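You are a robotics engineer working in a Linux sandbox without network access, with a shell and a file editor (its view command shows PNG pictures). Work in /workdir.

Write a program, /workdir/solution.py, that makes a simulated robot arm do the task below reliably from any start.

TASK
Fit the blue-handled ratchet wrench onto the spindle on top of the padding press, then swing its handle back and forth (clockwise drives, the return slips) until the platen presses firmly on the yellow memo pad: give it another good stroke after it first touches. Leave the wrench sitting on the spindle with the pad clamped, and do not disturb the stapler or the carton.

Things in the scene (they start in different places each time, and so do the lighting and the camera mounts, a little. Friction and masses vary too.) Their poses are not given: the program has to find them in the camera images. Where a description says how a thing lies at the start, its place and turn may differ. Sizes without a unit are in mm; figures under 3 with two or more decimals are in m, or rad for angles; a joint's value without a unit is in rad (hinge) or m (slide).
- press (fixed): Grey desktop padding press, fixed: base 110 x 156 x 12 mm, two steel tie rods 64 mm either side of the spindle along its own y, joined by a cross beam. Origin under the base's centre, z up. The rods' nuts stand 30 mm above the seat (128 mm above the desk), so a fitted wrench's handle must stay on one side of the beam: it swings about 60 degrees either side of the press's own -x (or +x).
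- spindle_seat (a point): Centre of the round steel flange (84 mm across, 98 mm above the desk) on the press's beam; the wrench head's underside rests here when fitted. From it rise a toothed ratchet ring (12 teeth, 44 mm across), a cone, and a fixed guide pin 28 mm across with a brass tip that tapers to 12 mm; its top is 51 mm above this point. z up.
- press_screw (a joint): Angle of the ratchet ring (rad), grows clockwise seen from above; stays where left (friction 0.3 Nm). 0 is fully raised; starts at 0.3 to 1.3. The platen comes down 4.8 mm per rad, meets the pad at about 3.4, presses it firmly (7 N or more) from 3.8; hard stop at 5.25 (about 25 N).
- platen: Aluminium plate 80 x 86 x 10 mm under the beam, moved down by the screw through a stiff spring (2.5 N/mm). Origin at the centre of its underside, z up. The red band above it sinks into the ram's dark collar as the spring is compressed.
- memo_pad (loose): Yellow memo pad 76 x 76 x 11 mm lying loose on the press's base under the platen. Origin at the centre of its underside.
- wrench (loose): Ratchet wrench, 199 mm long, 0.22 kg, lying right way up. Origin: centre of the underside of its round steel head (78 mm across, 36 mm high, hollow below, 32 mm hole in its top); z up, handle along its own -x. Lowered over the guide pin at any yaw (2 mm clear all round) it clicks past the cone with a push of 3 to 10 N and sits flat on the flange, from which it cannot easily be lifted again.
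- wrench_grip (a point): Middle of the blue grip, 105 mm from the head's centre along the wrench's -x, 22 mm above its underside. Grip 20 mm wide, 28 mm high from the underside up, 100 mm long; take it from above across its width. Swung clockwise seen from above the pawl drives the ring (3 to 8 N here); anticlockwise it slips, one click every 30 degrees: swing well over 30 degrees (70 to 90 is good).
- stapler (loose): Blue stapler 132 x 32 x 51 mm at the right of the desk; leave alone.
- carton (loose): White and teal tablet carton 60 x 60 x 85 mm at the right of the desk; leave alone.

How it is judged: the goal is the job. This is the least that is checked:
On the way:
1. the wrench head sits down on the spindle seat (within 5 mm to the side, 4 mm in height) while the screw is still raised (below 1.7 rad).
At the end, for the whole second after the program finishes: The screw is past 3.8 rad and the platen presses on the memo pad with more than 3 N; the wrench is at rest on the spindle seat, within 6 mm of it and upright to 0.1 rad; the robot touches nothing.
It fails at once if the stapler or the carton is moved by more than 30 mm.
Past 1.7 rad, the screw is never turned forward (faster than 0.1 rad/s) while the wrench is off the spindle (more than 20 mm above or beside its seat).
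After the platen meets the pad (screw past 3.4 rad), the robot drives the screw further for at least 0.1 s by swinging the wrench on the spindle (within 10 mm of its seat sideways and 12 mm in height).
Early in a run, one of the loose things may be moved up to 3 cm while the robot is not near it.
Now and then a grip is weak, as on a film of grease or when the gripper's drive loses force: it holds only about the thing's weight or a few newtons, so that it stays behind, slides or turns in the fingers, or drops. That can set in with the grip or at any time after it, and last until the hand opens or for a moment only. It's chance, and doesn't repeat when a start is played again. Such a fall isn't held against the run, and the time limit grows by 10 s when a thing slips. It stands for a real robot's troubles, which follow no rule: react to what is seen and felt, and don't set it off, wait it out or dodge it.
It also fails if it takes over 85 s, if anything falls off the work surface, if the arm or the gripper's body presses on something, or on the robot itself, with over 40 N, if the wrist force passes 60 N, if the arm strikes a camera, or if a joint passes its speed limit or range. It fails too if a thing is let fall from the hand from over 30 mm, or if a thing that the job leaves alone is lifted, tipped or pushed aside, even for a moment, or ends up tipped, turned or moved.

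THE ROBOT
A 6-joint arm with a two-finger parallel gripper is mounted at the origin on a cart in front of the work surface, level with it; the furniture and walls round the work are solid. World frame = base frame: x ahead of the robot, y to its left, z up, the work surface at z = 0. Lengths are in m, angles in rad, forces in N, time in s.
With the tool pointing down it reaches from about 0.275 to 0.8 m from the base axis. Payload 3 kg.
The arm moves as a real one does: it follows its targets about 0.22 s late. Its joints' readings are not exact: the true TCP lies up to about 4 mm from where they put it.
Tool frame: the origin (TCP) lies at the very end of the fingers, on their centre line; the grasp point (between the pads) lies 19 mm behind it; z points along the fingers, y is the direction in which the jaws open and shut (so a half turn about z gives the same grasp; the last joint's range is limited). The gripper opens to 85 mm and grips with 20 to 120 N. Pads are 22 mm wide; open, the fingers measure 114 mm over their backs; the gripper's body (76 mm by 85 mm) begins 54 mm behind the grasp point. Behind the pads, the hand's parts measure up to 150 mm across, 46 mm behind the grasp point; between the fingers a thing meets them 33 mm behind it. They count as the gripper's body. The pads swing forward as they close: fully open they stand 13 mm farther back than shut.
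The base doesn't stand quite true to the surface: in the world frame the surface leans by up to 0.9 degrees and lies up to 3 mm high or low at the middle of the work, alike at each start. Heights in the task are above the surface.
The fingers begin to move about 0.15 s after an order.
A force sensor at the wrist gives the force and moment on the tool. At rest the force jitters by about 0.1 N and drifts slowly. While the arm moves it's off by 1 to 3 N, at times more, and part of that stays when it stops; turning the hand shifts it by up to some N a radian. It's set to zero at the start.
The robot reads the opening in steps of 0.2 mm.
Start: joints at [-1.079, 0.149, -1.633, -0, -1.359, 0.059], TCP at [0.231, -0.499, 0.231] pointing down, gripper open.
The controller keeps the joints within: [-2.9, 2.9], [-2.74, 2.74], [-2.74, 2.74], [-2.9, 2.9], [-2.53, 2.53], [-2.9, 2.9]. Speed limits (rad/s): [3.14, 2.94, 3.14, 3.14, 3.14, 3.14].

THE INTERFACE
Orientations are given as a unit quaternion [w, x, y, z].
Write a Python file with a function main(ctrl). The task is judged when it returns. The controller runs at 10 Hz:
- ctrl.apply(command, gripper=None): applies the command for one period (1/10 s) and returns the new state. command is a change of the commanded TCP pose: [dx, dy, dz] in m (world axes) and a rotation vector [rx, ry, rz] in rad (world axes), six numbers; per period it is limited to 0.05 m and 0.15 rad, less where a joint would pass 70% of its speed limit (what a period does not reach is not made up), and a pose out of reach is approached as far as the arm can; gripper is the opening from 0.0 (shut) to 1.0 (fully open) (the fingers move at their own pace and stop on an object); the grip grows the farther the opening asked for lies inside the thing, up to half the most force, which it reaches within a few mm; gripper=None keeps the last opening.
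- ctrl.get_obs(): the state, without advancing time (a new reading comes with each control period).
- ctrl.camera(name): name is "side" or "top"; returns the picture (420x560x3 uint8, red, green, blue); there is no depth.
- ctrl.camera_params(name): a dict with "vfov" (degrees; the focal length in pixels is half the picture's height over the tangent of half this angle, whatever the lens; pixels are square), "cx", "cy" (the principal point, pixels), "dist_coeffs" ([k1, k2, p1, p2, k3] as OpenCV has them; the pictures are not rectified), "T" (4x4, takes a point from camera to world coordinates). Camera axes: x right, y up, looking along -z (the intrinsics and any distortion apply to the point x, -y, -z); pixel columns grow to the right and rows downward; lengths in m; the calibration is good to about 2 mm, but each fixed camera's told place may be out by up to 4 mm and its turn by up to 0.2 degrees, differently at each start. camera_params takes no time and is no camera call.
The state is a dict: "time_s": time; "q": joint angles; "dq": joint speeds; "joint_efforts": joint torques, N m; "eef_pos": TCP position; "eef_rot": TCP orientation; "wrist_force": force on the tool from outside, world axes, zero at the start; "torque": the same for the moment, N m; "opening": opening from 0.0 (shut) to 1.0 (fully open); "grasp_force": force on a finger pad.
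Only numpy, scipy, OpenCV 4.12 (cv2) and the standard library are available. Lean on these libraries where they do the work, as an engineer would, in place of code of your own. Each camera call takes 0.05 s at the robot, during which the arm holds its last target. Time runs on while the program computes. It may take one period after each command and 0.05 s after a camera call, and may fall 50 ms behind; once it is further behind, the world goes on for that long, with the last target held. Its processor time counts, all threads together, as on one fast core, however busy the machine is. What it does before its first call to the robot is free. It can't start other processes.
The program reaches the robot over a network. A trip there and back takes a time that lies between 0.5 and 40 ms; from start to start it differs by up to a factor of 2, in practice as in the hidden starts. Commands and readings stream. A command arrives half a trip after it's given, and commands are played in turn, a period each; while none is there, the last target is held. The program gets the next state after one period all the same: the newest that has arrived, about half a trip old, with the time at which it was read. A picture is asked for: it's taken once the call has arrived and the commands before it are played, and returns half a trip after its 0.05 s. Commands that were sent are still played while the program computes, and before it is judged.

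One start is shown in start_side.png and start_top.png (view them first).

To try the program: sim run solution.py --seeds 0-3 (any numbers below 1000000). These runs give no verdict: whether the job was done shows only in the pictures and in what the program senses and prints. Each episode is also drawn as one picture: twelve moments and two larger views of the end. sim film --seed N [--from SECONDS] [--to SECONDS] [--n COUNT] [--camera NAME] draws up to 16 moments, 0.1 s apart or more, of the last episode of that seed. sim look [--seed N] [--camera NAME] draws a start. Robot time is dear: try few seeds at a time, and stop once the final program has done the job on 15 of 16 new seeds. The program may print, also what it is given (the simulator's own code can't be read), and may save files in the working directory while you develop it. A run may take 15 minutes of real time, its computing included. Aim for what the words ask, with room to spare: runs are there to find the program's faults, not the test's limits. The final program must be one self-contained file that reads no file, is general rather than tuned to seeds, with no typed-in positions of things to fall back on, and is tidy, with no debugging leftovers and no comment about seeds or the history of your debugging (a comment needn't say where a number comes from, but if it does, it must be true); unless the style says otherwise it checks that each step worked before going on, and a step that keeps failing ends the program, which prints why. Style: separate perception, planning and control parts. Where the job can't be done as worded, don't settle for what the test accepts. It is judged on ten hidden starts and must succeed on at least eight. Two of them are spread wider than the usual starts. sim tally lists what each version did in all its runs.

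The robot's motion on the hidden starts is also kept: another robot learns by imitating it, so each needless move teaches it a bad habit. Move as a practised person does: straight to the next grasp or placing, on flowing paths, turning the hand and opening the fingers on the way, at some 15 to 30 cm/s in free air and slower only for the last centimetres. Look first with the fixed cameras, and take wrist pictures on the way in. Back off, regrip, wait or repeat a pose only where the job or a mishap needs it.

View /workdir/start_side.png

View /workdir/start_top.png

```bash
cd /workdir; ls -la; sim --help; sim run --help; sim look --help; sim film --help; python3 --version; nproc
```

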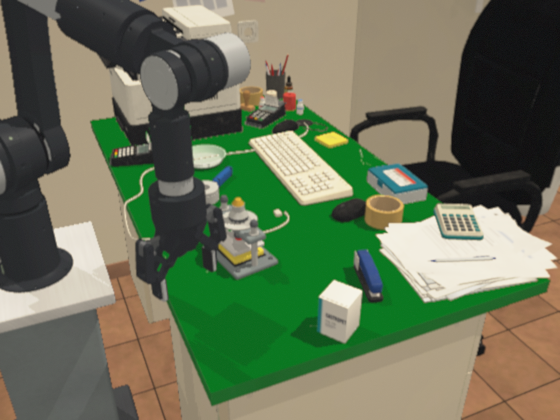

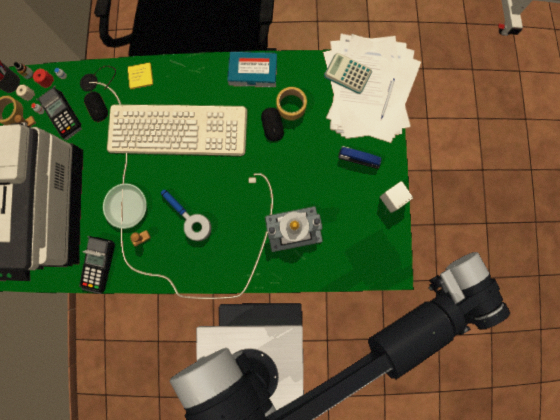

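```text
total 692
drwxr-xr-x  3 agent agent   4096 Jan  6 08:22 .
drwxr-xr-x 23 root  root    4096 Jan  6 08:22 ..
drwxr-xr-x  2 agent agent   4096 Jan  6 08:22 pics
-rw-r--r--  1 agent agent 307158 Jan  1  1970 start_side.png
-rw-r--r--  1 agent agent 388627 Jan  1  1970 start_top.png
usage: sim [-h] {run,look,film,tally} ...

positional arguments:
  {run,look,film,tally}

options:
  -h, --help            show this help message and exit
usage: sim run [-h] [--seeds SEEDS] [--film] program

positional arguments:
  program

options:
  -h, --help     show this help message and exit
  --seeds SEEDS
  --film
usage: sim look [-h] [--seed SEED] [--camera CAMERA]

options:
  -h, --help       show this help message and exit
  --seed SEED
  --camera CAMERA
usage: sim film [-h] [--seed SEED] [--from START] [--to STOP] [--n N]
                [--camera CAMERA]

options:
  -h, --help       show this help message and exit
  --seed SEED
  --from START
  --to STOP
  --n N
  --camera CAMERA
Python 3.13.15
4
```

```bash
cd /workdir; ls pics; for s in 0 1 2; do sim look --seed $s; done; sim look --seed 1 --camera top; ls -la pics; sim tally
```

```text
picture: /workdir/pics/look_1.png
picture: /workdir/pics/look_2.png
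picture: /workdir/pics/look_3.png
picture: /workdir/pics/look_4.png
total 1300
drwxr-xr-x 2 agent agent   4096 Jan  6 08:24 .
drwxr-xr-x 3 agent agent   4096 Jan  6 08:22 ..
-rw-r--r-- 1 agent agent 308505 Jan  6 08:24 look_1.png
-rw-r--r-- 1 agent agent 311278 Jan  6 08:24 look_2.png
-rw-r--r-- 1 agent agent 303831 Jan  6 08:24 look_3.png
-rw-r--r-- 1 agent agent 390730 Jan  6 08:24 look_4.png
no runs yet
```

```bash
cd /workdir; mkdir -p looks; for s in $(seq 0 23); do for c in top side; do p=$(sim look --seed $s --camera $c | awk '{print $2}'); mv $p looks/${c}_$s.png; done; done
python3 -c "
import cv2,numpy as np
for c in ['top','side']:
    ims=[cv2.imread(f'looks/{c}_{s}.png') for s in range(12)]
    print(ims[0].shape)
    cv2.imwrite(f'm_{c}.png',np.vstack([np.hstack(ims[i*3:i*3+3]) for i in range(4)]))
"
```

View /workdir/m_top.png

View /workdir/m_side.png

```text
(420, 560, 3)
(420, 560, 3)
```

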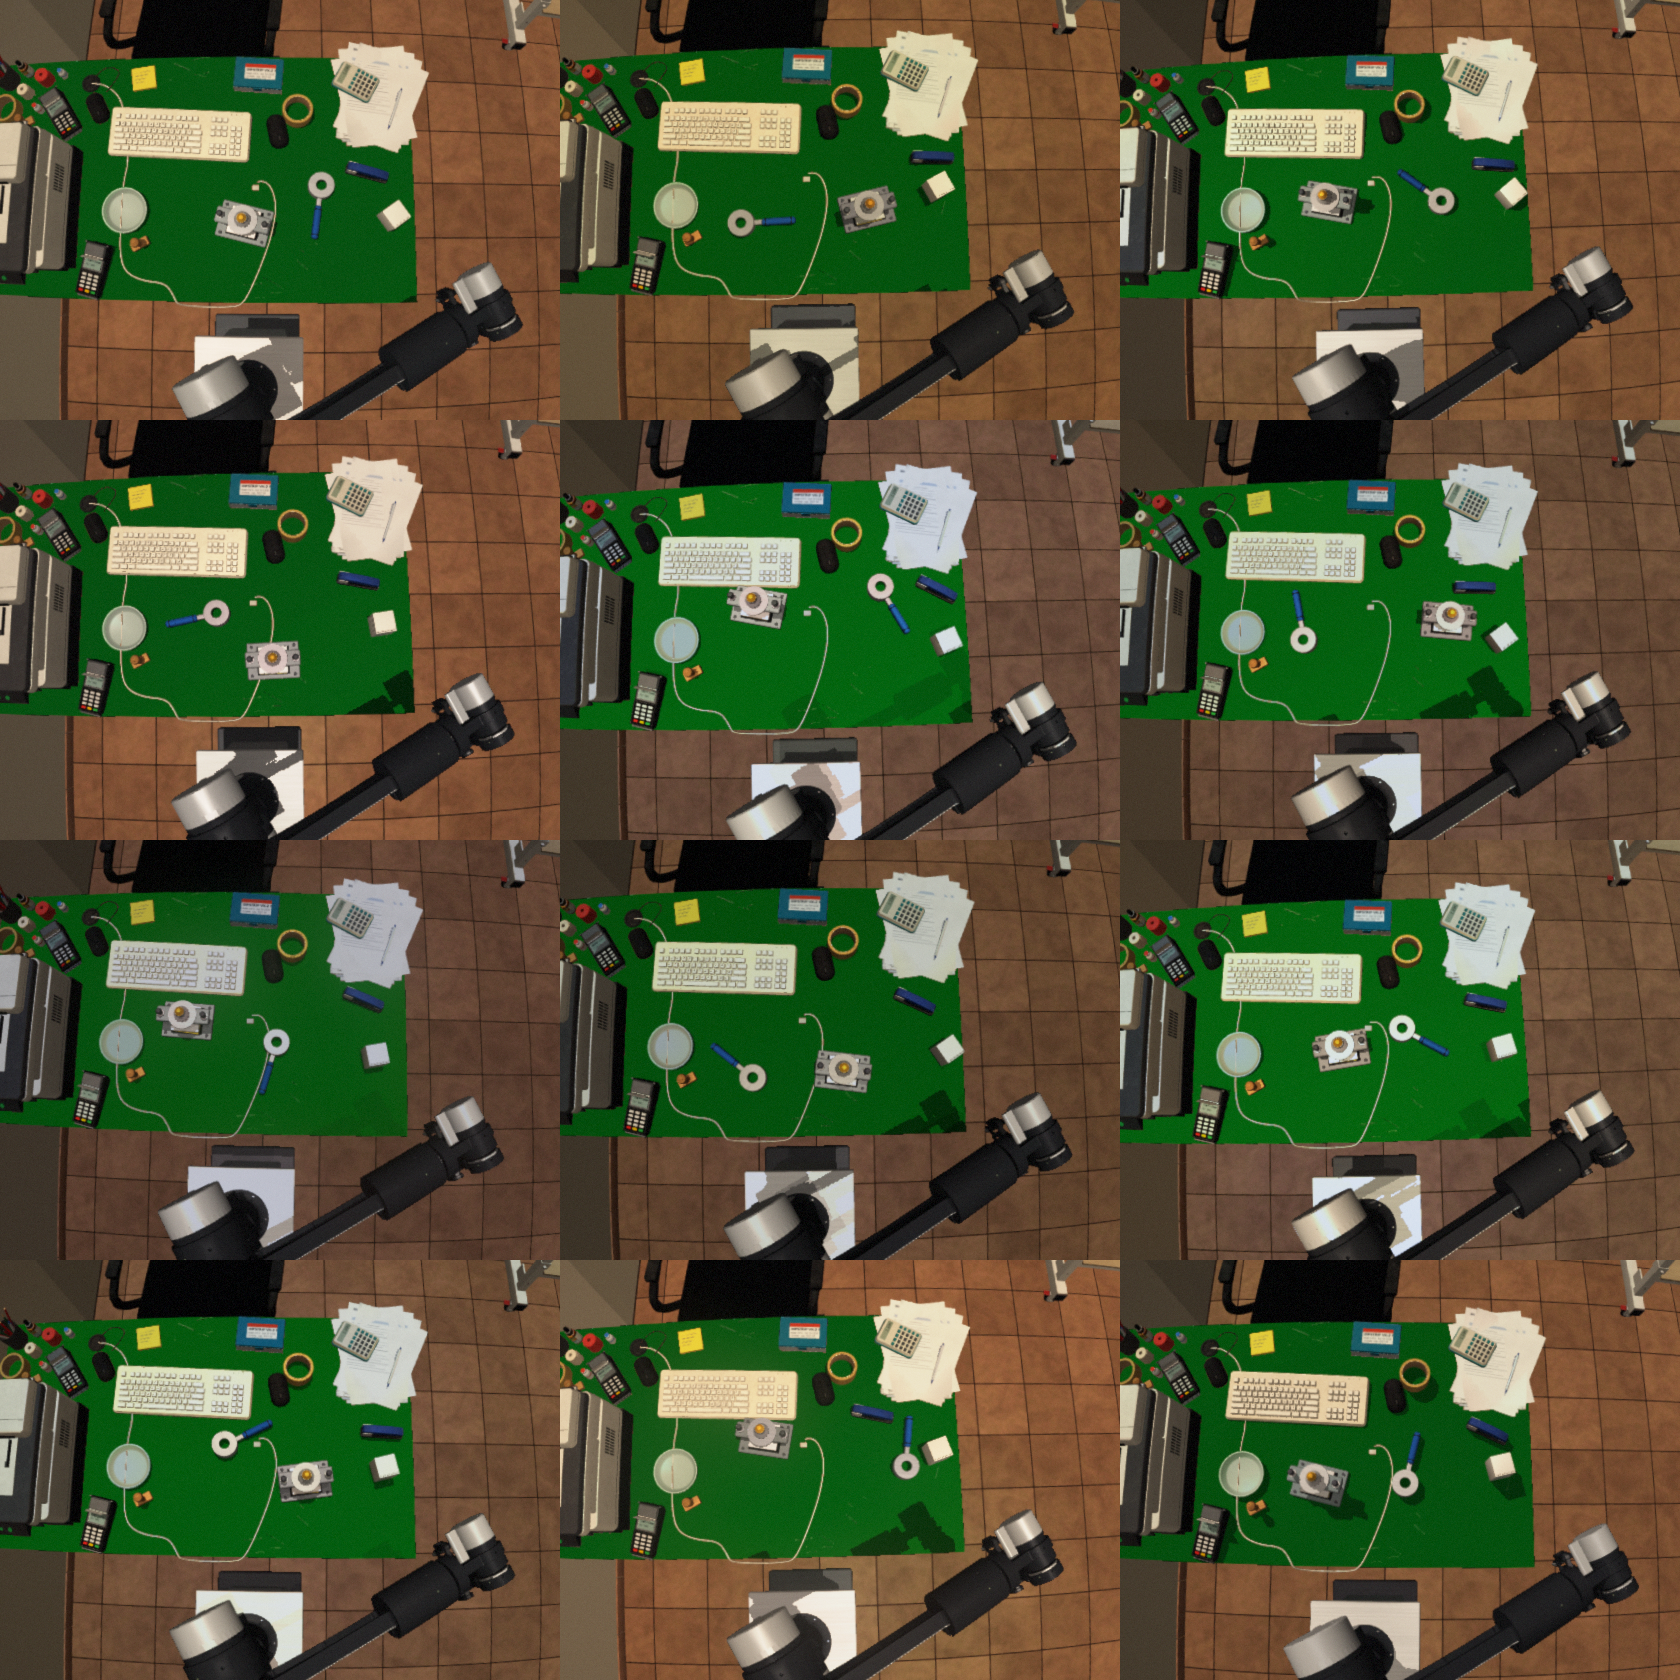

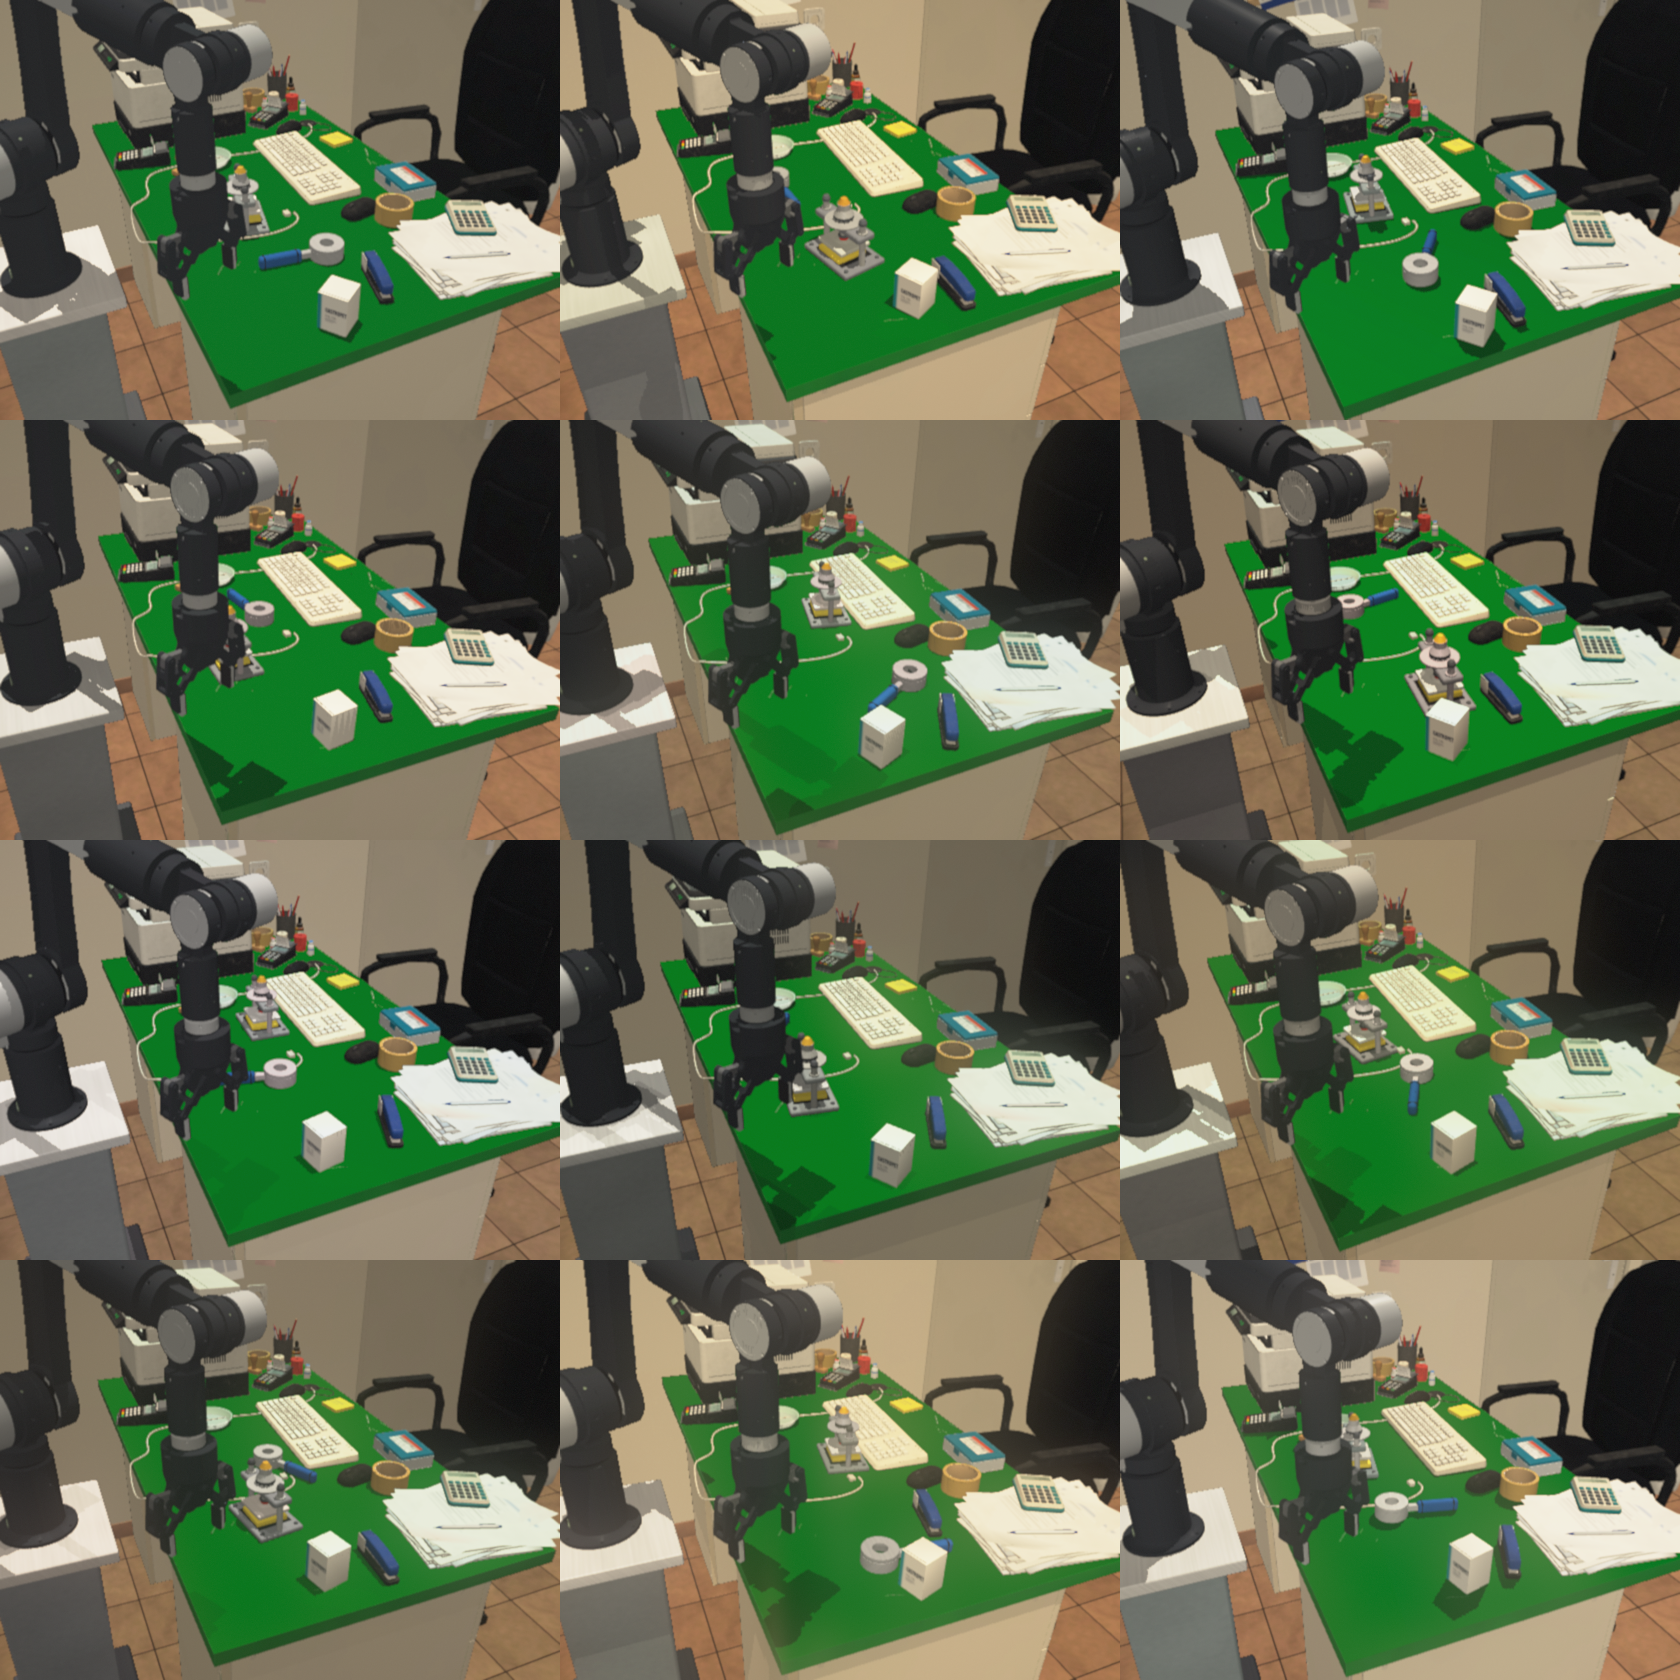

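```bash
cd /workdir; mkdir -p data; cat > probe0.py <<'E'
import numpy as np, pickle, time, os
def main(ctrl):
    d={c:(ctrl.camera(c),ctrl.camera_params(c)) for c in ('top','side')}
    d['obs']=ctrl.get_obs()
    print(d['top'][1],d['side'][1],d['obs'])
    n=len(os.listdir('/workdir/data'))
    pickle.dump(d,open(f'/workdir/data/start_{n}.pkl','wb'))
E
sim run probe0.py --seeds 0-1; ls data
python3 -c "
import cv2,numpy as np
P={0:[(243,220),(320,205)],1:[(307,208),(205,222)],4:[(196,185),(330,180)],10:[(205,175),(345,190)]}
rows=[]
for s,ps in P.items():
    im=cv2.imread(f'looks/top_{s}.png')
    rows.append(np.vstack([cv2.resize(im[y-45:y+45,x-45:x+45],None,fx=5,fy=5,interpolation=cv2.INTER_CUBIC) for x,y in ps]))
cv2.imwrite('z.png',np.hstack(rows))
"
```

View /workdir/z.png

```text
seed 0: ran (1.47 s)
  peaks (forces smoothed over 0.04 s; joint_speed as a share of its limit): {'wrist_N': 0.02, 'joint_speed': 0.0}
  printed:
    {'vfov': 48.538526516605515, 'cx': 277.35816070910374, 'cy': 207.22277243006633, 'dist_coeffs': array([-0.16271292,  0.        ,  0.        ,  0.        ,  0.        ]), 'T': array([[ 0.00404812,  0.98818516, -0.15321133,  0.32226839],
           [-0.99998835,  0.00359753, -0.00321811, -0.08652124],
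           [-0.00262891,  0.15322257,  0.98818821,  1.38685189],
           [ 0.        ,  0.        ,  0.        ,  1.        ]])} {'vfov': 40.31458691298695, 'cx': 271.4089257686557, 'cy': 210.01045354476588, 'dist_coeffs': array([-0.00428506,  0.        ,  0.        ,  0.        ,  0.        ]), 'T': array([[ 0.90861247,  0.22071958, -0.35455077,  0.04297669],
           [-0.41726629,  0.44384721, -0.7930249 , -1.14797908],
           [-0.01766976,  0.8684944 ,  0.49538395,  0.73884944],
           [ 0.        ,  0.        ,  0.        ,  1.        ]])} {'time_s': 0.1583, 'q': array([-1.07907089e+00,  1.49594576e-01, -1.63356392e+00,  5.93325620e-05,
           -1.35949555e+00,  5.88795430e-02]), 'dq': array([ 0.00038733, -0.00024723,  0.00121388,  0.00191772,  0.00068436,
           -0.00024904]), 'joint_efforts': array([-1.48486284e-01, -3.61061890e+01,  2.62364469e+01, -7.09665934e-01,
            5.70465576e-03, -2.94019748e-02]), 'eef_pos': array([ 0.2306022 , -0.4990428 ,  0.23074755]), 'eef_rot': array([-2.84429966e-04,  8.42450059e-01, -5.38774178e-01, -4.48977811e-04]), 'wrist_force': array([-0.07364128,  0.05660266, -0.08415742]), 'torque': array([-0.00273134, -0.00544056,  0.00525991]), 'grasp_force': 0.0, 'opening': 0.9997189695550351}
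seed 1: ran (1.44 s)
  peaks (forces smoothed over 0.04 s; joint_speed as a share of its limit): {'wrist_N': 0.02, 'joint_speed': 0.0}
  printed:
    {'vfov': 48.538526516605515, 'cx': 277.35816070910374, 'cy': 207.22277243006633, 'dist_coeffs': array([-0.16271292,  0.        ,  0.        ,  0.        ,  0.        ]), 'T': array([[-1.92589290e-02,  9.91498917e-01, -1.28681745e-01,
             3.24529603e-01],
           [-9.99814366e-01, -1.90250631e-02,  3.04646509e-03,
            -9.79524659e-02],
           [ 5.72388526e-04,  1.28716529e-01,  9.91681263e-01,
             1.38390878e+00],
           [ 0.00000000e+00,  0.00000000e+00,  0.00000000e+00,
             1.00000000e+00]])} {'vfov': 40.31458691298695, 'cx': 271.4089257686557, 'cy': 210.01045354476588, 'dist_coeffs': array([-0.00428506,  0.        ,  0.        ,  0.        ,  0.        ]), 'T': array([[ 0.9149724 ,  0.2168955 , -0.34026732,  0.06041311],
           [-0.40345501,  0.47702285, -0.78081576, -1.14289259],
           [-0.00704014,  0.85170742,  0.52397032,  0.76190536],
           [ 0.        ,  0.        ,  0.        ,  1.        ]])} {'time_s': 0.1333, 'q': array([-1.07910033e+00,  1.49633952e-01, -1.63354869e+00,  5.32439803e-05,
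           -1.35949266e+00,  5.89266051e-02]), 'dq': array([-0.00043721,  0.00160437, -0.00065774, -0.00055619, -0.00177573,
           -0.00010019]), 'joint_efforts': array([-1.77540221e-01, -3.59202899e+01,  2.60247219e+01, -6.76758468e-01,
            8.22010948e-03,  3.93681221e-03]), 'eef_pos': array([ 0.23058838, -0.49905524,  0.23073375]), 'eef_rot': array([-2.87019248e-04,  8.42429791e-01, -5.38805859e-01, -4.59711319e-04]), 'wrist_force': array([ 0.00060566,  0.02199806, -0.04558582]), 'torque': array([0.00236538, 0.00626107, 0.0060452 ]), 'grasp_force': 0.0, 'opening': 0.9997189695550351}
2 run
start_0.pkl
start_1.pkl
```

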